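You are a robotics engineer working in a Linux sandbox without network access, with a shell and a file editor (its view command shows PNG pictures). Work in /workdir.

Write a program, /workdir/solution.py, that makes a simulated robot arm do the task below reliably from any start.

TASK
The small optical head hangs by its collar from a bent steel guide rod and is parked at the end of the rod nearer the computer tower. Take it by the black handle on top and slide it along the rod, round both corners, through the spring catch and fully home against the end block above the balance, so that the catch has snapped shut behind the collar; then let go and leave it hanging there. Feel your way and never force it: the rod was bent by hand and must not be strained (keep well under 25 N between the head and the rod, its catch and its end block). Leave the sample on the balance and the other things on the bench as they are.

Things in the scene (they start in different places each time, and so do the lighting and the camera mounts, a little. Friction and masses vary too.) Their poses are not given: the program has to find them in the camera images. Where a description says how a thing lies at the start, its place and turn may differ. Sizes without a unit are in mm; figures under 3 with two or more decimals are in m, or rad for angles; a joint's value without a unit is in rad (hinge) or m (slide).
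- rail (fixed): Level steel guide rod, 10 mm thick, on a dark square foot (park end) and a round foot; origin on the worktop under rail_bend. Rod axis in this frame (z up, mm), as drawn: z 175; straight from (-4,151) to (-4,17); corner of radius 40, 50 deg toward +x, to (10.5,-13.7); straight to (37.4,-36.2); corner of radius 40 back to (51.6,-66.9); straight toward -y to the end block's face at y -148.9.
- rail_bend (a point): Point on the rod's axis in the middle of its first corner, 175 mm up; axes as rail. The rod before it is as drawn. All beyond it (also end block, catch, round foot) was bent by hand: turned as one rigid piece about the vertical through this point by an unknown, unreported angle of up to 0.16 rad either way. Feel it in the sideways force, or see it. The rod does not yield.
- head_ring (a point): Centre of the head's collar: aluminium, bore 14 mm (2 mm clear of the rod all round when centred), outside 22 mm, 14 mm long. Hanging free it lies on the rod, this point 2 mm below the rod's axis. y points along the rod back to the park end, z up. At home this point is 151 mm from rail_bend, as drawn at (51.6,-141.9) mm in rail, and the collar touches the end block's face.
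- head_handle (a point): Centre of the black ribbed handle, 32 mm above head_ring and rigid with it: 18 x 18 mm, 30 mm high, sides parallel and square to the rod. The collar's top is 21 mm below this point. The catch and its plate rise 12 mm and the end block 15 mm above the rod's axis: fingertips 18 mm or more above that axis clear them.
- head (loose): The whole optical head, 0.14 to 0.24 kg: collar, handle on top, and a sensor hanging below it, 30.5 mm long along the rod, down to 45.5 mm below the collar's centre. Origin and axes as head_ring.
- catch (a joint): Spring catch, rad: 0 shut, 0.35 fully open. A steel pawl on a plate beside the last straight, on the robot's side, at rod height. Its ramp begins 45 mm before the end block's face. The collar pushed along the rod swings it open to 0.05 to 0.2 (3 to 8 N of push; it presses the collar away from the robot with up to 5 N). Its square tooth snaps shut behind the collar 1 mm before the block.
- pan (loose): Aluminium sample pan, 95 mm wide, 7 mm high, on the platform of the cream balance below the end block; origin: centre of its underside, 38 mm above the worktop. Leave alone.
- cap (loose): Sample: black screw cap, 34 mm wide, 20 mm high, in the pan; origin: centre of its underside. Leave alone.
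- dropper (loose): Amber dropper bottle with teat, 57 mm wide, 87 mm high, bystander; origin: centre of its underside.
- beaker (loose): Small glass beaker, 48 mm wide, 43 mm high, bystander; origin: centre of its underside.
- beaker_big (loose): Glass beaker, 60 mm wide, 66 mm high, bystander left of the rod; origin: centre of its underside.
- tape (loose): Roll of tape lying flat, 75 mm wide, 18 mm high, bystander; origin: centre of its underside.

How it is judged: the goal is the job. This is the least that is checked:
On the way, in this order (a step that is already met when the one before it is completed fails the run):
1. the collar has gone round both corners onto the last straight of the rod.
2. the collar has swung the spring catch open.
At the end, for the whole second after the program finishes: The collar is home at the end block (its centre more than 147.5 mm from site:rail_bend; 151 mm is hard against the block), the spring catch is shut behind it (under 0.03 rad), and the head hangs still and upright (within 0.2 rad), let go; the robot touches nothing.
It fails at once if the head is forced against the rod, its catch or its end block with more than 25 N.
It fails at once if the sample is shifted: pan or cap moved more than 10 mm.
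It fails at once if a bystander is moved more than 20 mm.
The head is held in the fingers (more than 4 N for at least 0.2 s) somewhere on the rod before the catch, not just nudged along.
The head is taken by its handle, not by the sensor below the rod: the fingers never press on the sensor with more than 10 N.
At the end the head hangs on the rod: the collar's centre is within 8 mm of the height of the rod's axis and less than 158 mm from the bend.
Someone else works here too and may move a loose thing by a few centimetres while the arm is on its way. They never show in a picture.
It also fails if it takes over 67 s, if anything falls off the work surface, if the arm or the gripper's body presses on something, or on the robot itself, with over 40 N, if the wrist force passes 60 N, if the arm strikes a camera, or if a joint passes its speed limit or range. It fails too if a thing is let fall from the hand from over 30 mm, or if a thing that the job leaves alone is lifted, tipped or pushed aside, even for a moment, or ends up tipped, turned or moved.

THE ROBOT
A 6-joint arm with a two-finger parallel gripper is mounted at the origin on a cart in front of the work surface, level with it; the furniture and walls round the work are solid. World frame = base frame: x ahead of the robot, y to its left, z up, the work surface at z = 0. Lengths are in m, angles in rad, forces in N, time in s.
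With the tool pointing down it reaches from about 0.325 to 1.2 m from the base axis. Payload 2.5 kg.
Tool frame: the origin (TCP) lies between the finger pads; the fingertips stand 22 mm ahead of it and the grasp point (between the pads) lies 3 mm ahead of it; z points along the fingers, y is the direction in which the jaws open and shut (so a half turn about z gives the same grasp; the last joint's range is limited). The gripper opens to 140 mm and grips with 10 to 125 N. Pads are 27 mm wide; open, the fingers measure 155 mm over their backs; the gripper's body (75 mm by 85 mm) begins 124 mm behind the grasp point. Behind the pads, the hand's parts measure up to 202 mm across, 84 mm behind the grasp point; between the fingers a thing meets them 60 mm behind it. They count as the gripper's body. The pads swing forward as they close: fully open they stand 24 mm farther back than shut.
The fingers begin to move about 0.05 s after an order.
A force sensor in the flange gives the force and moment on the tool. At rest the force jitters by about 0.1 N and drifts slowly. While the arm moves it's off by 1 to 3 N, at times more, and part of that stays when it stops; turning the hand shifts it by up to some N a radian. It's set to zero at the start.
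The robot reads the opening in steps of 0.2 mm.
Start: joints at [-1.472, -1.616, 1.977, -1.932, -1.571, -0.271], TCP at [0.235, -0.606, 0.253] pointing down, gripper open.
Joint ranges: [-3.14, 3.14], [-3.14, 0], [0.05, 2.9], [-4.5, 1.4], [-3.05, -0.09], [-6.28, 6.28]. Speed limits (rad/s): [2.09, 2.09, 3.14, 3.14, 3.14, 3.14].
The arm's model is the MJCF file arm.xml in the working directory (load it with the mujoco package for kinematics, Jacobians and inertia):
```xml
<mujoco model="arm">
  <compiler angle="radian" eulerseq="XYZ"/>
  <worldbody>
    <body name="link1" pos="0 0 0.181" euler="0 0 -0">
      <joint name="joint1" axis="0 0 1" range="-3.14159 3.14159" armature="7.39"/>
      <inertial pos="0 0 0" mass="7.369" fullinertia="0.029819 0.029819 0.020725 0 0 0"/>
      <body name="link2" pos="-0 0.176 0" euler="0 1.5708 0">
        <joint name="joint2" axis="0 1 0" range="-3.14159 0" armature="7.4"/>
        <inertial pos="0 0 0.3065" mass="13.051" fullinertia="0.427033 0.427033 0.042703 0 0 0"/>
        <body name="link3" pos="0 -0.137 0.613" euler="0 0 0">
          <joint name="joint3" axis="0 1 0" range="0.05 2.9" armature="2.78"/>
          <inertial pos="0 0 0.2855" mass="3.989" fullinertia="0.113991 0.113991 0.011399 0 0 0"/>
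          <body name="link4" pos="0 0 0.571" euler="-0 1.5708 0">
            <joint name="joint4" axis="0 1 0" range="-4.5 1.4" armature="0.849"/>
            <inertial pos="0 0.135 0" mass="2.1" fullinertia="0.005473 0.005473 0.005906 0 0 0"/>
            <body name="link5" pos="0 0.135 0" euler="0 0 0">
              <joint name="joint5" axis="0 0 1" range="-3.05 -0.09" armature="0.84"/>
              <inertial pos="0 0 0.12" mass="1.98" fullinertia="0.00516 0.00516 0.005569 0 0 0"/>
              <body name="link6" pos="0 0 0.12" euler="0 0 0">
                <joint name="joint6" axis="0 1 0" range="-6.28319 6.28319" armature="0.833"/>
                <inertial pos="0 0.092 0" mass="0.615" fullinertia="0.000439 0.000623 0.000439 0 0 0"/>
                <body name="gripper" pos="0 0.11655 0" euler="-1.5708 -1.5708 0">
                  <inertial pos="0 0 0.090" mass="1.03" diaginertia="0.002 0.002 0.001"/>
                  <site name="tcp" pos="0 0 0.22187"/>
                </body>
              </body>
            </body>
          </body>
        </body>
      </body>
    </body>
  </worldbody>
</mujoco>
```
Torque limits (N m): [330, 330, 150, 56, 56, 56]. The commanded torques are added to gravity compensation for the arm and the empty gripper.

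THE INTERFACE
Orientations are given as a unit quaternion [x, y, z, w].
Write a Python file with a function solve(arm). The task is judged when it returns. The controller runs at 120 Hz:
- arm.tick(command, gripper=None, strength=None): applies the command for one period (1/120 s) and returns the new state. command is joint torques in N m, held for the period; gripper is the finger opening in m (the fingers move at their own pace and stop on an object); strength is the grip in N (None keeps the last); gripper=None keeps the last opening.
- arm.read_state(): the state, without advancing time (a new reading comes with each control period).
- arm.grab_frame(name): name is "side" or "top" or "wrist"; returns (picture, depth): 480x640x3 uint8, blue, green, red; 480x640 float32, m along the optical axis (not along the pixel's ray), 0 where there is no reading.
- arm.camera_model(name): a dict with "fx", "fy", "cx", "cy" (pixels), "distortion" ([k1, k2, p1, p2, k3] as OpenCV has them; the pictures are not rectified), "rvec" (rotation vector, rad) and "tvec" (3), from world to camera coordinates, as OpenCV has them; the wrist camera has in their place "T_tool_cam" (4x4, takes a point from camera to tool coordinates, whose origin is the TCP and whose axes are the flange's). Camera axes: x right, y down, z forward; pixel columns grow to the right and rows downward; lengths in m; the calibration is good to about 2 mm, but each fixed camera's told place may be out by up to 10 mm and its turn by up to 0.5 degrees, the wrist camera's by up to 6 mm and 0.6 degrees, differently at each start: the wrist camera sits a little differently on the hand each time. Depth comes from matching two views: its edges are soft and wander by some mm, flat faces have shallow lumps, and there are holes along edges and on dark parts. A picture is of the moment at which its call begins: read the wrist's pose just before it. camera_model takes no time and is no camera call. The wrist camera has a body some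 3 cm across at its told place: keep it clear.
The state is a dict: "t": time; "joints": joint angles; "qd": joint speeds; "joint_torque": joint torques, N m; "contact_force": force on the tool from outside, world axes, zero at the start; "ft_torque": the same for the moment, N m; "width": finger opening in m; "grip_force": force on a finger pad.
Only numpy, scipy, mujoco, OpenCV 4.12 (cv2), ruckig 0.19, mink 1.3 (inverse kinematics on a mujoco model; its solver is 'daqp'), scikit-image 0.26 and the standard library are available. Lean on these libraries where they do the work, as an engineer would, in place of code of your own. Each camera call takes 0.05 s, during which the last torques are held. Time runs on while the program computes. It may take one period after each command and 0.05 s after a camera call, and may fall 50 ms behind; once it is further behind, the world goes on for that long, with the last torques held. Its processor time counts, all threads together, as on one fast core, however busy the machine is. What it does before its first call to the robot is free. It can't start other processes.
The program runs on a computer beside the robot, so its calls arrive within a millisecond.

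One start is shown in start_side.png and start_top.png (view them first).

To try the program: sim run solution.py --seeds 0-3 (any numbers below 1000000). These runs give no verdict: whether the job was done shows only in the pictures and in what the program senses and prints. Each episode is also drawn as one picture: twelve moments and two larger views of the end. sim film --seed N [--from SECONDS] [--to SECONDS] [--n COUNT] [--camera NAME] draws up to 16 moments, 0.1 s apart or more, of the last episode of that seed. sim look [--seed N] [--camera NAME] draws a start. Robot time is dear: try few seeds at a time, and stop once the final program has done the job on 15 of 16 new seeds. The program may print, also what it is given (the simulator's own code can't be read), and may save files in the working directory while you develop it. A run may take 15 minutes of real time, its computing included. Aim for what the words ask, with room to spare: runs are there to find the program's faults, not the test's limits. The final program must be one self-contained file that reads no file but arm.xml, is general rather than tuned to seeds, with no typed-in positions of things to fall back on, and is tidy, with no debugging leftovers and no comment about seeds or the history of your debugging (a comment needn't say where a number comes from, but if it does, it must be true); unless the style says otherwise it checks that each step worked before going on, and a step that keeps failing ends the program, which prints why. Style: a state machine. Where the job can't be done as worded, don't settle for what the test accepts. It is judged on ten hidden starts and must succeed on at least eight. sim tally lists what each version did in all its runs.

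```bash
cd /workdir; ls -la; sim --help; cat arm.xml | head -5; nproc
```

View /workdir/start_side.png

View /workdir/start_top.png

```text
total 944
drwxr-xr-x  3 agent agent   4096 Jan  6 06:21 .
drwxr-xr-x 23 root  root    4096 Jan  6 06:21 ..
-rw-r--r--  1 agent agent   1916 Jan  1  1970 arm.xml
drwxr-xr-x  2 agent agent   4096 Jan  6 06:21 pics
-rw-r--r--  1 agent agent 463647 Jan  1  1970 start_side.png
-rw-r--r--  1 agent agent 482127 Jan  1  1970 start_top.png
usage: sim [-h] {run,look,film,tally} ...

positional arguments:
  {run,look,film,tally}

options:
  -h, --help            show this help message and exit
<mujoco model="arm">
  <compiler angle="radian" eulerseq="XYZ"/>
  <worldbody>
    <body name="link1" pos="0 0 0.181" euler="0 0 -0">
      <joint name="joint1" axis="0 0 1" range="-3.14159 3.14159" armature="7.39"/>
4
```

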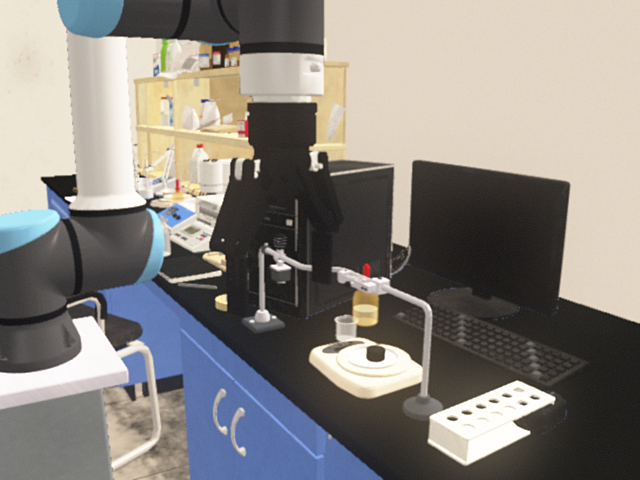

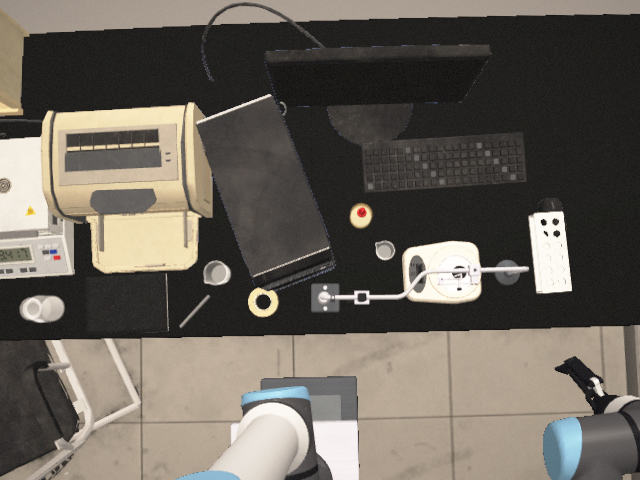

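```bash
cd /workdir; for c in run look film tally; do sim $c --help; done; mkdir -p d; cat > probe.py <<'E'
import numpy as np, pickle, time
def solve(arm):
    o={}
    for n in ("side","top","wrist"):
        o[n]=(arm.camera_model(n),arm.read_state(),arm.grab_frame(n))
        print(n,o[n][0])
    print(arm.read_state())
    pickle.dump(o,open("d/p_%d.pkl"%(time.time()*1000),"wb"))
E
sim run probe.py --seeds 0-2; ls d pics
```

```text
usage: sim run [-h] [--seeds SEEDS] [--film] program

positional arguments:
  program

options:
  -h, --help     show this help message and exit
  --seeds SEEDS
  --film
usage: sim look [-h] [--seed SEED] [--camera CAMERA]

options:
  -h, --help       show this help message and exit
  --seed SEED
  --camera CAMERA
usage: sim film [-h] [--seed SEED] [--from START] [--to STOP] [--n N]
                [--camera CAMERA]

options:
  -h, --help       show this help message and exit
  --seed SEED
  --from START
  --to STOP
  --n N
  --camera CAMERA
usage: sim tally [-h] [program]

positional arguments:
  program

options:
  -h, --help  show this help message and exit
seed 0: ran (1.45 s)
  peaks (forces smoothed over 0.04 s; joint_speed as a share of its limit): {'wrist_N': 0.42, 'joint_speed': 0.0}
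  printed:
    side {'fx': 606.2534376658829, 'fy': 606.2534376658829, 'cx': 317.01100893153256, 'cy': 248.64171704482283, 'distortion': array([-0.1335045,  0.       ,  0.       ,  0.       ,  0.       ]), 'rvec': array([ 1.77271193, -0.51847626,  0.36177428]), 'tvec': array([-0.53656835,  0.19684172,  1.1641655 ])}
    top {'fx': 582.09435174325, 'fy': 582.09435174325, 'cx': 327.6427207187335, 'cy': 248.9883627649033, 'distortion': array([-0.05599638,  0.        ,  0.        ,  0.        ,  0.        ]), 'rvec': array([ 2.18033268, -2.18057828,  0.09029661]), 'tvec': array([-0.08848063,  0.59041955,  1.40737916])}
    wrist {'fx': 516.1104850106564, 'fy': 516.1104850106564, 'cx': 318.7263097460896, 'cy': 233.8770021047503, 'distortion': array([-0.0426152,  0.       ,  0.       ,  0.       ,  0.       ]), 'T_tool_cam': array([[-4.73467450e-05, -9.74320333e-01, -2.25166354e-01,
             7.43302880e-02],
           [ 9.99999917e-01, -1.37362939e-04,  3.84110513e-04,
            -2.67335761e-03],
           [-4.05176195e-04, -2.25166317e-01,  9.74320258e-01,
            -2.01733517e-01],
           [ 0.00000000e+00,  0.00000000e+00,  0.00000000e+00,
             1.00000000e+00]])}
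    {'t': 0.15, 'joints': array([-1.47199874, -1.61593129,  1.97830282, -1.93160994, -1.57079609,
           -0.27099795]), 'qd': array([-0.00019058, -0.00034095,  0.00045621,  0.00025525, -0.00022285,
           -0.00050606]), 'joint_torque': array([-6.62375236e-03, -4.02528436e+01, -4.46632343e+01, -4.24375058e+00,
            4.46406993e-03, -8.46256081e-03]), 'contact_force': array([-0.00733329,  0.07932926, -0.05889183]), 'ft_torque': array([-0.00503777, -0.00700108,  0.00778651]), 'grip_force': 0.0, 'width': 0.139913}
seed 1: ran (1.45 s)
  peaks (forces smoothed over 0.04 s; joint_speed as a share of its limit): {'wrist_N': 0.42, 'joint_speed': 0.0}
  printed:
    side {'fx': 606.2534376658829, 'fy': 606.2534376658829, 'cx': 317.01100893153256, 'cy': 248.64171704482283, 'distortion': array([-0.1335045,  0.       ,  0.       ,  0.       ,  0.       ]), 'rvec': array([ 1.81181861, -0.51090638,  0.36304948]), 'tvec': array([-0.54800143,  0.17395547,  1.16643199])}
    top {'fx': 582.09435174325, 'fy': 582.09435174325, 'cx': 327.6427207187335, 'cy': 248.9883627649033, 'distortion': array([-0.05599638,  0.        ,  0.        ,  0.        ,  0.        ]), 'rvec': array([ 2.17299604, -2.21482386,  0.06648339]), 'tvec': array([-0.09088919,  0.55232521,  1.41366499])}
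    wrist {'fx': 516.1104850106564, 'fy': 516.1104850106564, 'cx': 318.7263097460896, 'cy': 233.8770021047503, 'distortion': array([-0.0426152,  0.       ,  0.       ,  0.       ,  0.       ]), 'T_tool_cam': array([[-4.73467450e-05, -9.74320333e-01, -2.25166354e-01,
             7.43302450e-02],
           [ 9.99999917e-01, -1.37362939e-04,  3.84110513e-04,
            -2.67402909e-03],
           [-4.05176195e-04, -2.25166317e-01,  9.74320258e-01,
            -2.01738189e-01],
           [ 0.00000000e+00,  0.00000000e+00,  0.00000000e+00,
             1.00000000e+00]])}
    {'t': 0.15, 'joints': array([-1.47199822, -1.61593194,  1.9783029 , -1.93160946, -1.57079763,
           -0.27100148]), 'qd': array([-3.36164231e-04, -2.02359252e-04,  3.15408000e-05,  4.18951472e-04,
           -1.77714257e-05, -1.09298259e-04]), 'joint_torque': array([-6.22399536e-03, -4.02641135e+01, -4.46736031e+01, -4.27261796e+00,
           -1.57619434e-02,  1.60590505e-02]), 'contact_force': array([ 0.08118452, -0.00808079,  0.00440678]), 'ft_torque': array([ 0.00365863, -0.00447759,  0.00464485]), 'grip_force': 0.0, 'width': 0.139913}
seed 2: ran (1.45 s)
  peaks (forces smoothed over 0.04 s; joint_speed as a share of its limit): {'wrist_N': 0.42, 'joint_speed': 0.0}
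  printed:
    side {'fx': 606.2534376658829, 'fy': 606.2534376658829, 'cx': 317.01100893153256, 'cy': 248.64171704482283, 'distortion': array([-0.1335045,  0.       ,  0.       ,  0.       ,  0.       ]), 'rvec': array([ 1.77367902, -0.49690989,  0.35855599]), 'tvec': array([-0.54193181,  0.21816437,  1.16231463])}
    top {'fx': 582.09435174325, 'fy': 582.09435174325, 'cx': 327.6427207187335, 'cy': 248.9883627649033, 'distortion': array([-0.05599638,  0.        ,  0.        ,  0.        ,  0.        ]), 'rvec': array([ 2.14464605, -2.21055441,  0.08223655]), 'tvec': array([-0.0821544 ,  0.57875633,  1.43520791])}
    wrist {'fx': 516.1104850106564, 'fy': 516.1104850106564, 'cx': 318.7263097460896, 'cy': 233.8770021047503, 'distortion': array([-0.0426152,  0.       ,  0.       ,  0.       ,  0.       ]), 'T_tool_cam': array([[-4.73467450e-05, -9.74320333e-01, -2.25166354e-01,
             7.43235064e-02],
           [ 9.99999917e-01, -1.37362939e-04,  3.84110513e-04,
            -2.66904804e-03],
           [-4.05176195e-04, -2.25166317e-01,  9.74320258e-01,
            -2.01746117e-01],
           [ 0.00000000e+00,  0.00000000e+00,  0.00000000e+00,
             1.00000000e+00]])}
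    {'t': 0.15, 'joints': array([-1.47199964, -1.6159313 ,  1.97830206, -1.93161116, -1.57079464,
           -0.27100045]), 'qd': array([ 4.37943757e-04, -2.09494245e-04,  2.68809488e-04,  2.99351038e-05,
            7.96351798e-04,  1.14877981e-05]), 'joint_torque': array([-1.64514388e-02, -4.02801719e+01, -4.46614732e+01, -4.25729874e+00,
           -2.31276183e-02,  3.47703935e-03]), 'contact_force': array([-0.04510175,  0.00360484,  0.03392079]), 'ft_torque': array([-0.00570826,  0.00155047, -0.00400356]), 'grip_force': 0.0, 'width': 0.139913}
3 run
d:
p_1799216803632.pkl
p_1799216803881.pkl
p_1799216804141.pkl

pics:
```

```bash
cd /workdir; cat > an.py <<'E'
import numpy as np, pickle, glob, cv2
def cloud(m,d,R,t):
    K=np.array([[m['fx'],0,m['cx']],[0,m['fy'],m['cy']],[0,0,1]])
    u,v=np.meshgrid(np.arange(640),np.arange(480))
    n=cv2.undistortPoints(np.stack([u,v],-1).reshape(-1,1,2).astype(np.float32),K,m['distortion']).reshape(480,640,2)
    P=np.dstack([n*d[...,None],d])
    return P@R.T+t
if __name__=="__main__":
  rows=[]
  for f in sorted(glob.glob('d/p_*')):
    o=pickle.load(open(f,'rb'))
    for n in('side','top'):
        m,s,(im,d)=o[n]
        R=cv2.Rodrigues(m['rvec'])[0].T; t=-R@m['tvec']; print(n,t)
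    P=cloud(m,d,R,t)
    z=cv2.applyColorMap(np.clip(P[...,2]/0.3*255,0,255).astype(np.uint8),cv2.COLORMAP_JET); z[d==0]=0
    rows.append(np.hstack([cv2.resize(a[190:340,240:580],None,fx=2.7,fy=2.7,interpolation=cv2.INTER_NEAREST) for a in(im,z)]))
    for px in[(325,297),(362,297),(400,297),(470,270),(525,268),(325,250),(260,265),(380,52),(550,270)]: print(px,P[px[1],px[0]].round(3))
  cv2.imwrite('a.png',np.vstack(rows))
E
python3 an.py
```

View /workdir/a.png

```text
side [-0.07474993 -1.19799541  0.50034897]
top [ 0.4687782  -0.09581681  1.44320436]
(325, 297) [ 0.437 -0.093  0.165]
(362, 297) [ 0.431 -0.183  0.012]
(400, 297) [ 0.429 -0.278  0.002]
(470, 270) [ 0.492 -0.456 -0.004]
(525, 268) [ 0.495 -0.594 -0.001]
(325, 250) [ 0.534 -0.095  0.274]
(260, 265) [0.505 0.032 0.315]
(380, 52) [ 0.938 -0.215  0.283]
(550, 270) [ 0.488 -0.646  0.029]
side [-0.06856426 -1.20058387  0.49614352]
top [ 0.45855669 -0.1052543   1.47654233]
(325, 297) [ 0.459 -0.105  1.477]
(362, 297) [ 0.459 -0.105  1.477]
(400, 297) [ 0.451 -0.275  0.036]
(470, 270) [ 0.513 -0.458  0.009]
(525, 268) [ 0.514 -0.598  0.008]
(325, 250) [ 0.55  -0.095  0.316]
(260, 265) [0.524 0.034 0.329]
(380, 52) [ 0.952 -0.22   0.329]
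(550, 270) [ 0.505 -0.649  0.044]
side [-0.09244383 -1.20257121  0.47666571]
top [ 0.47394908 -0.08663615  1.4508641 ]
(325, 297) [ 0.473 -0.082  0.036]
(362, 297) [ 0.473 -0.162  0.205]
(400, 297) [ 0.473 -0.267  0.014]
(470, 270) [ 0.537 -0.432  0.05 ]
(525, 268) [ 0.544 -0.583  0.005]
(325, 250) [ 0.564 -0.083  0.33 ]
(260, 265) [0.535 0.043 0.326]
(380, 52) [ 0.961 -0.193  0.33 ]
(550, 270) [ 0.538 -0.636  0.031]
```

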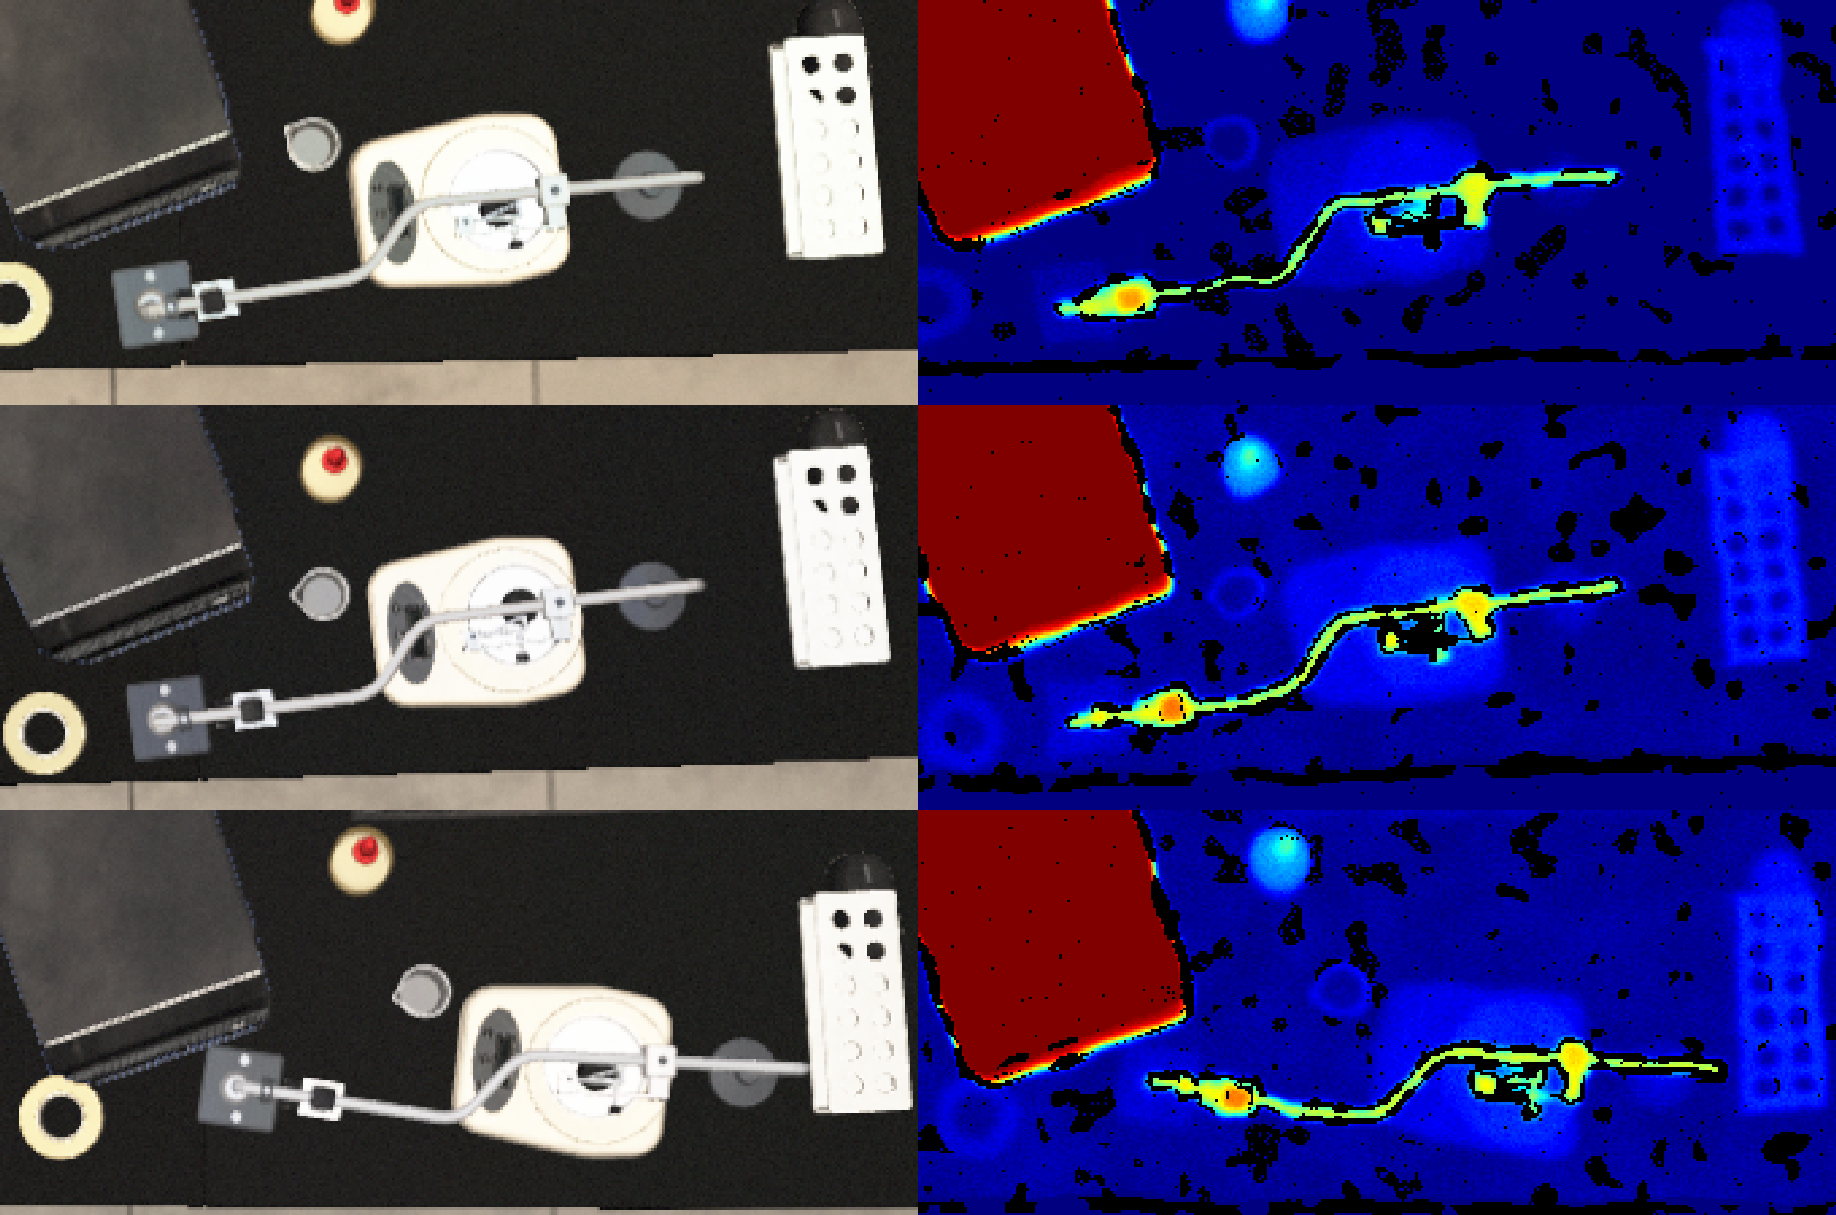

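```bash
cd /workdir; cat > base.py <<'E'
import cv2
import mujoco
import numpy as np
from ruckig import InputParameter, Ruckig, Trajectory
from scipy import ndimage
from scipy.optimize import least_squares
from scipy.spatial import cKDTree
from scipy.spatial.transform import Rotation
DT=1/120
def tool_down(yaw):
    c,s=np.cos(yaw),np.sin(yaw)
    return np.array([[-c,-s,0],[-s,c,0],[0,0,-1.]])
class Robot:
    def __init__(s,arm):
        s.m=mujoco.MjModel.from_xml_path('arm.xml'); s.d=mujoco.MjData(s.m); s.arm=arm
        s.state=arm.read_state(); s.q=s.state['joints'].copy(); s.qd=np.zeros(6); s.I=np.zeros(6); s.log=[]; s.g=None
    def fk(s,q):
        s.d.qpos[:]=q; mujoco.mj_kinematics(s.m,s.d); mujoco.mj_comPos(s.m,s.d)
        return s.d.site_xpos[0].copy(), s.d.site_xmat[0].reshape(3,3).copy()
    def ik(s,p,R):
        q=s.q.copy(); J=np.zeros((6,6))
        for _ in range(100):
            a,B=s.fk(q); e=np.r_[p-a,Rotation.from_matrix(R@B.T).as_rotvec()]
            if abs(e).max()<1e-7: break
            mujoco.mj_jacSite(s.m,s.d,J[:3],J[3:],0); dq=np.linalg.solve(J,e); q+=dq*min(1,.2/abs(dq).max())
        return q
    def step(s,q,qd,qdd):
        s.q=q; st=s.state; s.d.qpos[:]=st['joints']; s.d.qvel[:]=qd; s.m.opt.gravity[:]=0
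        mujoco.mj_forward(s.m,s.d); M=np.zeros((6,6)); 
        w=30; e=q-st['joints']; s.I+=e*DT
        a=qdd+w*w*e+1.6*w*(qd-st['qd'])+w*w*5*s.I
        tau=np.zeros(6); mujoco.mj_mulM(s.m,s.d,tau,a); tau+=s.d.qfrc_bias
        s.log.append(np.r_[st['t'],q,qd,st['joints'],st['qd'],tau,st['contact_force'],st['ft_torque'],s.fk(q)[0]-s.fk(st['joints'])[0],st['width'],qdd])
        s.state=s.arm.tick(tau,s.g)
    def hold(s,T):
        for _ in range(int(T/DT)): s.step(s.q,np.zeros(6),np.zeros(6))
    def move(s,q,v=1.2):
        i=InputParameter(6); i.current_position=s.q; i.target_position=q; i.max_velocity=[v]*5+[v*1.6]; i.max_acceleration=[2]*5+[4]; i.max_jerk=[10]*5+[20]
        t=Trajectory(6); Ruckig(6).calculate(i,t)
        for x in np.arange(0,t.duration+DT,DT): s.step(*map(np.array,t.at_time(min(x,t.duration))))
E
python3 - <<'E'
import sys; sys.path.insert(0,'/workdir')
import os; os.chdir('/workdir')
from base import *
class A:
    def read_state(s): return {'joints':np.array([-1.472, -1.616, 1.977, -1.932, -1.571, -0.271])}
r=Robot(A()); print(r.fk(r.q)); print(mujoco.__version__)
for y in(0,1,3.1,-3.1): print(r.ik(np.array([.5,-.3,.4]),tool_down(y)))
E
(cat base.py; cat <<'E'
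import pickle,time
def solve(arm):
    r=Robot(arm); o={'top':(arm.camera_model('top'),arm.grab_frame('top')),'cam':arm.camera_model('wrist'),'v':[]}
    r.state=arm.read_state()
    p,R=r.fk(r.q); r.g=0.05
    r.move(r.ik(np.r_[p[:2],.40],R))
    for p,y,v in(([.44,-.3,.40],3.1,1.2),([.5,-.3,.40],1.57,1.2),([.56,-.3,.40],0,1.2),([.475,-.17,.40],0,1.2),([.475,-.17,.28],0,.3),([.53,-.43,.28],0,.3),([.5,-.38,.28],0.5,.03)):
        r.move(r.ik(np.array(p),tool_down(y)),v); r.hold(.4)
        o['v'].append((r.fk(r.state['joints']),arm.grab_frame('wrist'))); r.state=arm.read_state()
    o['log']=np.array(r.log)
    pickle.dump(o,open('d/w.pkl','wb'))
E
) > probe.py
```

```text
(array([ 0.23488365, -0.60635232,  0.25329264]), array([[ 3.61428953e-01, -9.32399634e-01, -1.86740082e-04],
       [-9.32399643e-01, -3.61428913e-01, -2.16786472e-04],
       [ 1.34638363e-04,  2.52469293e-04, -9.99999959e-01]]))
3.10.0
[-0.84344273 -1.78950406  1.86132803 -1.64263039 -1.57079877  2.2981536 ]
[-0.84344345 -1.78950442  1.86132847 -1.64263126 -1.57079534  1.29815288]
[-0.84344377 -1.78950338  1.86132638 -1.64262403 -1.57079377 -0.80184745]
[-0.84344372 -1.78950333  1.8613263  -1.64262379 -1.570794   -0.88503271]
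```

```bash
cd /workdir; sim run probe.py --seeds 2; cat > an2.py <<'E'
from an import *
o=pickle.load(open('d/w.pkl','rb')); m=o['cam']; T=m['T_tool_cam']; A=[];B=[]
for (p,R),(im,d) in o['v'][:6]:
    P=cloud(m,d,R@T[:3,:3],p+R@T[:3,3])
    z=cv2.applyColorMap(np.clip((P[...,2]-.12)/0.12*255,0,255).astype(np.uint8),cv2.COLORMAP_JET); z[d==0]=0
    A.append(im);B.append(z)
cv2.imwrite('a.png',np.vstack([np.hstack(A[:3]),np.hstack(B[:3]),np.hstack(A[3:]),np.hstack(B[3:])]))
L=o['log']; np.set_printoptions(precision=2,suppress=True,linewidth=200)
for l in L[::30]: print(l[:1],l[7:13],l[25:31],l[31:34],l[37:40]*1e3)
E
python3 an2.py; python3 -c "import matplotlib"
```

View /workdir/a.png

```text
seed 2: ran (23.65 s)
  peaks (forces smoothed over 0.04 s; joint_speed as a share of its limit): {'wrist_N': 2.31, 'joint_speed': 0.61}
seed 2 drawn, picture: /workdir/pics/film_4_2.png
1 run
[0.05] [0. 0. 0. 0. 0. 0.] [-0.11  0.23 -0.03  0.   -0.01  0.01] [ 0.01  0.05 -0.06] [-0.  0. -0.]
[0.3] [ 0.   -0.07 -0.28  0.3   0.    0.  ] [-0.26 -2.89 -7.19  1.56 -0.01  0.02] [-0.3   0.01 -1.95] [-0.01  0.05 -0.05]
[0.55] [ 0.   -0.07 -0.37  0.56  0.    0.  ] [-0.17 -0.98 -0.84  0.13  0.01  0.  ] [0.25 0.13 0.13] [-0.   -0.01  0.04]
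[0.8] [ 0.   -0.07 -0.22  0.23  0.    0.  ] [ 0.3   3.35  9.08 -1.07 -0.    0.02] [-0.17 -0.28  2.1 ] [-0.01  0.02 -0.03]
[1.05] [ 0.   -0.    0.    0.    0.   -0.01] [ 3.25 -3.24  1.56  0.36  0.01 -0.48] [-0.   -0.73 -0.06] [ 0.01 -0.01  0.06]
[1.3] [ 0.35 -0.21  0.16  0.04  0.   -0.6 ] [21.97 -6.06 -0.03  0.05  0.26 -1.89] [-1.57 -2.41 -0.61] [-0.02 -0.03 -0.05]
[1.55] [ 0.8  -0.22  0.16  0.04  0.   -0.7 ] [13.26 -2.8   0.63  0.2   0.05 -0.41] [ 0.33  0.21 -1.06] [ 0.03  0.02 -0.  ]
[1.8] [ 0.75 -0.22  0.16  0.04  0.   -0.7 ] [-11.23  -0.22   0.3    0.    -0.28  -0.38] [ 1.36  2.2  -0.34] [ 0.03  0.03 -0.01]
[2.05] [ 0.27 -0.2   0.16  0.04  0.   -0.5 ] [-19.03  10.25   0.25  -0.01  -0.25   2.08] [0.95 3.02 0.46] [-0.01 -0.01 -0.02]
[2.3] [0. 0. 0. 0. 0. 0.] [ 0.38 -0.17  0.01  0.01 -0.01 -0.02] [-0.45  2.18  0.18] [-0.04  0.    0.01]
[2.55] [0. 0. 0. 0. 0. 0.] [-0.16 -0.44 -0.4  -0.06 -0.   -0.02] [-0.49  2.24  0.07] [-0.01 -0.03 -0.  ]
[2.85] [ 0.05  0.05 -0.04 -0.02  0.    0.1 ] [ 5.09  7.66 -0.35  0.05  0.05  1.76] [-1.52  2.4   0.16] [-0.    0.   -0.02]
[3.1] [ 0.06  0.07 -0.05 -0.02  0.    1.  ] [ 0.61 -0.07 -0.26 -0.02 -0.    3.84] [-0.11  2.28 -0.34] [ 0.01 -0.01  0.01]
[3.35] [ 0.06  0.07 -0.05 -0.02  0.    1.86] [ 0.66  0.28 -0.05  0.04 -0.02  2.3 ] [0.74 0.69 0.55] [ 0. -0. -0.]
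[3.6] [ 0.06  0.07 -0.05 -0.02  0.    1.92] [ 0.48  0.52 -0.17 -0.06 -0.01  0.92] [-0.14  0.16  0.39] [0. 0. 0.]
[3.85] [ 0.06  0.07 -0.05 -0.02  0.    1.29] [ 0.44  0.42 -0.16 -0.01  0.01 -2.56] [-0.7  -0.47  1.14] [0.   0.01 0.  ]
[4.1] [ 0.06  0.07 -0.05 -0.02  0.    0.3 ] [ 0.56  0.07 -0.06  0.01  0.01 -2.6 ] [-0.44 -1.21  0.02] [0.01 0.   0.  ]
[4.35] [0. 0. 0. 0. 0. 0.] [-0.27  0.12  0.04 -0.01 -0.02  0.02] [-0.75 -0.75  0.24] [-0.   -0.01  0.  ]
[4.6] [0. 0. 0. 0. 0. 0.] [-0.03 -0.11 -0.04  0.03 -0.04  0.03] [-0.63 -0.67  0.39] [-0.01 -0.    0.  ]
[4.9] [ 0.05  0.07 -0.05 -0.01 -0.    0.28] [-0.1  -0.07 -0.09  0.03 -0.02  2.96] [-0.68 -1.02 -0.11] [-0.03  0.01  0.03]
[5.15] [ 0.05  0.07 -0.05 -0.01 -0.    1.27] [0.23 0.37 0.03 0.01 0.   4.01] [-1.49 -1.73 -0.3 ] [0.01 0.   0.01]
[5.4] [ 0.05  0.07 -0.05 -0.01 -0.    1.92] [-0.24  1.07 -0.06  0.02  0.02  1.21] [-2.17 -0.47  0.08] [0. 0. 0.]
[5.65] [ 0.05  0.07 -0.05 -0.01 -0.    1.88] [ 0.18 -0.19 -0.19 -0.02 -0.03 -0.05] [-3.1  -0.94 -0.46] [-0.   -0.01  0.01]
[5.9] [ 0.05  0.07 -0.05 -0.01 -0.    1.08] [ 0.14  0.41 -0.15 -0.01  0.01 -2.72] [-3.67 -1.23  0.12] [ 0. -0.  0.]
[6.15] [ 0.05  0.06 -0.05 -0.01 -0.    0.14] [-1.98 -5.38  0.66  0.01 -0.01 -1.85] [-3.45 -0.22 -0.23] [-0.01  0.    0.02]
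[6.4] [0. 0. 0. 0. 0. 0.] [ 0.33 -0.64 -0.15 -0.04  0.02 -0.01] [-3.75 -0.99 -0.04] [-0.01  0.   -0.  ]
[6.65] [0. 0. 0. 0. 0. 0.] [-0.03 -0.11  0.1   0.    0.03  0.04] [-3.6  -0.97 -0.19] [-0.  0.  0.]
[6.95] [ 0.1  -0.23  0.22  0.08 -0.    0.09] [  2.63 -26.45   3.54   0.15  -0.02   0.07] [-1.94 -1.93 -0.18] [ 0.   -0.06  0.05]
[7.2] [ 0.1  -0.51  0.31  0.08 -0.    0.09] [-0.07  0.47  1.56  0.13 -0.03  0.05] [-3.46 -0.96  0.26] [-0.03  0.02 -0.07]
[7.45] [ 0.1  -0.2   0.19  0.08 -0.    0.09] [-3.   21.62 -5.44 -0.25 -0.04  0.04] [-4.83 -0.11 -0.27] [0.01 0.   0.08]
[7.7] [0. 0. 0. 0. 0. 0.] [-0.11  0.24 -0.45 -0.09 -0.01 -0.  ] [-3.59 -0.74 -0.01] [ 0.02 -0.01  0.  ]
[7.95] [0. 0. 0. 0. 0. 0.] [ 0.05 -0.27 -0.07  0.02 -0.   -0.01] [-3.7  -0.9   0.11] [ 0.01 -0.01  0.01]
[8.25] [ 0.    0.03  0.1  -0.1   0.    0.  ] [-0.16  1.97  7.79 -0.89  0.01 -0.02] [-3.76 -0.46  1.5 ] [-0.    0.01 -0.01]
[8.5] [ 0.    0.03  0.25 -0.3   0.    0.  ] [-0.01 -0.23  0.64 -0.15  0.01  0.02] [-3.35 -1.48 -0.08] [ 0.01 -0.01 -0.02]
[8.75] [ 0.    0.03  0.25 -0.3   0.    0.  ] [ 0.19 -0.15  0.57 -0.2  -0.01 -0.01] [-2.84 -0.86 -0.61] [ 0.   -0.01 -0.  ]
[9.] [ 0.    0.03  0.18 -0.2   0.    0.  ] [-0.49 -1.04 -5.88  0.86 -0.04  0.01] [-4.5  -0.61 -0.57] [ 0.01 -0.01  0.03]
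[9.25] [0. 0. 0. 0. 0. 0.] [ 0.03  0.07 -0.01  0.03 -0.02 -0.01] [-3.63 -1.07  0.03] [-0.02  0.01 -0.02]
[9.5] [0. 0. 0. 0. 0. 0.] [ 0.29 -0.25  0.13 -0.01  0.03  0.02] [-3.56 -0.93  0.04] [0.   0.   0.02]
[9.8] [-0.09  0.09 -0.09 -0.05  0.   -0.15] [-14.99  17.07  -6.54  -0.39  -0.15  -1.06] [-4.3   0.79 -0.66] [ 0.01 -0.02  0.01]
[10.05] [-0.21  0.3  -0.24 -0.05  0.   -0.2 ] [-1.16  1.24 -0.27 -0.01 -0.02 -0.12] [-3.44 -0.25  0.92] [ 0.02 -0.04  0.04]
[10.3] [-0.21  0.3  -0.24 -0.05  0.   -0.2 ] [-1.26  1.54 -0.15 -0.   -0.04 -0.1 ] [-2.85 -0.85 -0.53] [ 0.01 -0.02  0.01]
[10.55] [-0.21  0.3  -0.24 -0.05  0.   -0.2 ] [-1.26  1.64  0.03  0.02 -0.05 -0.08] [-3.25 -0.08 -0.27] [-0.   -0.01  0.  ]
[10.8] [-0.21  0.29 -0.24 -0.05  0.   -0.2 ] [-1.04 -4.97 -0.6  -0.05 -0.02 -0.16] [-3.69 -0.87  0.19] [0.   0.   0.02]
[11.05] [-0.01  0.01 -0.01 -0.01  0.   -0.02] [ 5.19 -5.36  1.96  0.53  0.09  0.7 ] [-3.62 -1.32  0.28] [-0.01 -0.06 -0.02]
[11.3] [0. 0. 0. 0. 0. 0.] [ 0.13  0.29  0.15  0.01  0.02 -0.04] [-3.72 -0.44  0.06] [ 0.    0.04 -0.  ]
[11.6] [ 0.   -0.01  0.01  0.    0.   -0.02] [ 0.35 -2.34  0.69  0.02  0.01 -0.79] [-3.57 -0.73 -0.01] [-0.05 -0.03  0.01]
[11.85] [ 0.   -0.01  0.01  0.    0.   -0.05] [-0.41  0.22  0.12  0.   -0.01 -0.05] [-3.21 -0.96  0.41] [0.01 0.01 0.01]
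[12.1] [ 0.   -0.01  0.01  0.    0.   -0.05] [ 0.55 -0.61 -0.01  0.02  0.02 -0.01] [-3.22 -0.85 -0.14] [ 0.01 -0.    0.01]
[12.35] [ 0.   -0.01  0.01  0.    0.   -0.05] [ 0.71 -0.67 -0.01 -0.04  0.01 -0.01] [-3.03 -1.    0.09] [-0.    0.   -0.01]
[12.6] [ 0.   -0.01  0.01  0.    0.   -0.05] [-0.01 -0.26 -0.02 -0.01 -0.01 -0.04] [-3.61 -1.29 -0.31] [ 0.01 -0.    0.01]
[12.85] [ 0.   -0.01  0.01  0.    0.   -0.05] [ 0.16 -0.2  -0.16 -0.02 -0.01 -0.02] [-3.74 -0.87  0.4 ] [-0.  0. -0.]
[13.1] [ 0.   -0.01  0.01  0.    0.   -0.05] [ 0.2   0.14  0.06  0.01 -0.01 -0.03] [-3.26 -0.96  0.17] [-0.    0.01  0.  ]
[13.35] [ 0.   -0.01  0.01  0.    0.   -0.05] [ 0.2   0.4   0.2   0.03 -0.01 -0.05] [-3.58 -1.13 -0.3 ] [ 0.01 -0.    0.  ]
[13.6] [ 0.   -0.01  0.01  0.    0.   -0.05] [-0.07  0.39  0.33  0.04 -0.01 -0.  ] [-3.69 -1.29  0.05] [-0.01  0.   -0.01]
[13.85] [ 0.   -0.01  0.01  0.    0.   -0.05] [ 0.35 -0.22  0.1   0.05  0.08 -0.04] [-3.12 -1.43 -0.21] [ 0.    0.01 -0.  ]
[14.1] [ 0.   -0.01  0.01  0.    0.   -0.05] [-0.27  0.31  0.09  0.02 -0.02 -0.03] [-2.97 -1.13 -0.16] [ 0.  0. -0.]
[14.35] [ 0.   -0.01  0.01  0.    0.   -0.05] [ 0.22 -0.19  0.05 -0.01 -0.   -0.02] [-3.33 -0.98 -0.15] [-0.  0.  0.]
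[14.6] [ 0.   -0.01  0.01  0.    0.   -0.05] [-0.09  0.06 -0.25 -0.   -0.02  0.01] [-3.16 -0.73  0.15] [-0.   -0.01  0.01]
[14.85] [ 0.   -0.01  0.01  0.    0.   -0.05] [ 0.04  0.12 -0.01 -0.02  0.01  0.01] [-3.33 -1.02 -0.31] [-0.  0. -0.]
[15.1] [ 0.   -0.01  0.01  0.    0.   -0.05] [ 0.07  0.07  0.1  -0.01  0.03 -0.04] [-3.88 -0.54  0.13] [ 0.   -0.01 -0.  ]
[15.35] [ 0.   -0.01  0.01  0.    0.   -0.05] [ 0.22  0.15  0.19  0.04  0.   -0.03] [-3.49 -0.8  -0.08] [0. 0. 0.]
[15.6] [ 0.   -0.01  0.01  0.    0.   -0.05] [ 0.3   0.25  0.1   0.03  0.01 -0.01] [-3.62 -1.01  0.3 ] [0. 0. 0.]
[15.85] [ 0.   -0.01  0.01  0.    0.   -0.05] [-0.23  0.38  0.05  0.01 -0.01 -0.01] [-3.54 -0.78  0.21] [ 0. -0.  0.]
[16.1] [ 0.   -0.01  0.01  0.    0.   -0.05] [-0.07 -0.02  0.27  0.07  0.   -0.02] [-3.5  -0.78  0.42] [-0.    0.01 -0.  ]
[16.35] [ 0.   -0.01  0.01  0.    0.   -0.05] [-0.2   0.16 -0.13 -0.04 -0.01 -0.03] [-2.74 -1.16  0.25] [-0.    0.   -0.01]
[16.6] [ 0.   -0.01  0.01  0.    0.   -0.05] [ 0.15  0.34  0.27  0.02  0.02 -0.01] [-3.16 -1.22  0.12] [-0.  0. -0.]
[16.85] [ 0.   -0.01  0.01  0.    0.   -0.05] [ 0.06 -0.36 -0.13 -0.01 -0.02 -0.02] [-3.1  -1.6  -0.04] [ 0. -0.  0.]
[17.1] [ 0.   -0.01  0.01  0.    0.   -0.05] [ 0.05  0.24  0.27  0.02 -0.01 -0.01] [-2.99 -1.01 -0.27] [ 0.01 -0.    0.01]
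[17.35] [ 0.   -0.01  0.01  0.    0.   -0.05] [ 0.07 -0.15 -0.07 -0.03  0.   -0.01] [-3.18 -0.88 -0.05] [0.01 0.   0.01]
[17.6] [ 0.   -0.01  0.01  0.    0.   -0.05] [ 0.21  0.12  0.05  0.04  0.03 -0.05] [-2.74 -1.45 -0.03] [ 0.   -0.    0.01]
[17.85] [ 0.   -0.01  0.01  0.    0.   -0.05] [-0.07  0.07  0.31  0.02  0.02 -0.  ] [-3.07 -1.42  0.14] [-0. -0.  0.]
[18.1] [ 0.   -0.01  0.01  0.    0.   -0.05] [ 0.25 -0.06  0.07 -0.03 -0.04 -0.01] [-2.97 -1.12  0.06] [0.   0.01 0.  ]
[18.35] [ 0.   -0.01  0.01  0.    0.   -0.05] [ 0.18 -0.6  -0.19  0.02  0.02 -0.06] [-2.66 -1.23  0.27] [ 0.01 -0.    0.01]
[18.6] [ 0.   -0.01  0.01  0.    0.   -0.05] [ 0.24 -0.46 -0.11  0.02 -0.02 -0.01] [-3.   -1.07 -0.25] [-0.    0.01 -0.  ]
[18.85] [ 0.   -0.01  0.01  0.    0.   -0.05] [-0.39  0.43  0.14 -0.    0.01 -0.03] [-2.64 -1.14  0.03] [-0.  0. -0.]
[19.1] [ 0.   -0.01  0.01  0.    0.   -0.05] [ 0.31  0.04 -0.03 -0.03  0.   -0.03] [-3.13 -1.15 -0.11] [ 0.  0. -0.]
[19.35] [ 0.   -0.01  0.01  0.    0.   -0.05] [-0.1   0.15  0.17  0.04 -0.02 -0.06] [-2.88 -1.37  0.01] [-0. -0.  0.]
[19.6] [ 0.   -0.01  0.01  0.    0.   -0.05] [ 0.34 -0.12  0.12  0.02  0.01 -0.01] [-3.06 -1.36  0.  ] [0.01 0.01 0.  ]
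[19.85] [ 0.   -0.01  0.01  0.    0.   -0.05] [-0.18  0.25  0.    0.03 -0.03 -0.05] [-3.07 -1.66 -0.15] [ 0.   -0.01  0.  ]
[20.1] [ 0.   -0.01  0.01  0.    0.   -0.05] [-0.5   0.24 -0.05 -0.01 -0.01 -0.06] [-2.95 -1.37 -0.35] [ 0.   -0.01  0.01]
[20.35] [ 0.   -0.01  0.01  0.    0.   -0.05] [ 0.47  0.32  0.27  0.04 -0.01 -0.05] [-2.86 -1.68 -0.22] [-0.    0.   -0.01]
[20.6] [ 0.   -0.01  0.01  0.    0.   -0.05] [ 0.16 -0.71 -0.08  0.   -0.   -0.04] [-2.69 -1.39 -0.21] [-0.   -0.    0.01]
[20.85] [ 0.   -0.01  0.01  0.    0.   -0.05] [-0.25  0.39  0.03  0.02 -0.02 -0.04] [-2.83 -1.65 -0.13] [ 0.   -0.    0.01]
[21.1] [ 0.   -0.01  0.01  0.    0.   -0.05] [-0.32  0.2   0.19  0.04 -0.01 -0.  ] [-2.43 -0.99 -0.05] [ 0.    0.01 -0.  ]
[21.35] [ 0.   -0.01  0.01  0.    0.   -0.05] [-0.04 -0.28 -0.33 -0.01  0.02 -0.05] [-2.72 -1.21  0.01] [ 0.  0. -0.]
[21.6] [ 0.   -0.01  0.01  0.    0.   -0.05] [ 0.13 -0.39 -0.   -0.   -0.01  0.01] [-2.83 -1.58  0.13] [ 0.   -0.    0.01]
[21.85] [ 0.   -0.01  0.01  0.    0.   -0.02] [-0.37  2.56 -0.84 -0.02  0.    0.68] [-2.58 -1.85  0.04] [-0.01 -0.01  0.  ]
[22.1] [0. 0. 0. 0. 0. 0.] [ 0.16  0.24  0.13  0.01  0.01 -0.02] [-2.54 -1.91  0.01] [-0.    0.   -0.01]
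Traceback (most recent call last):
  File "<string>", line 1, in <module>
    import matplotlib
ModuleNotFoundError: No module named 'matplotlib'
```

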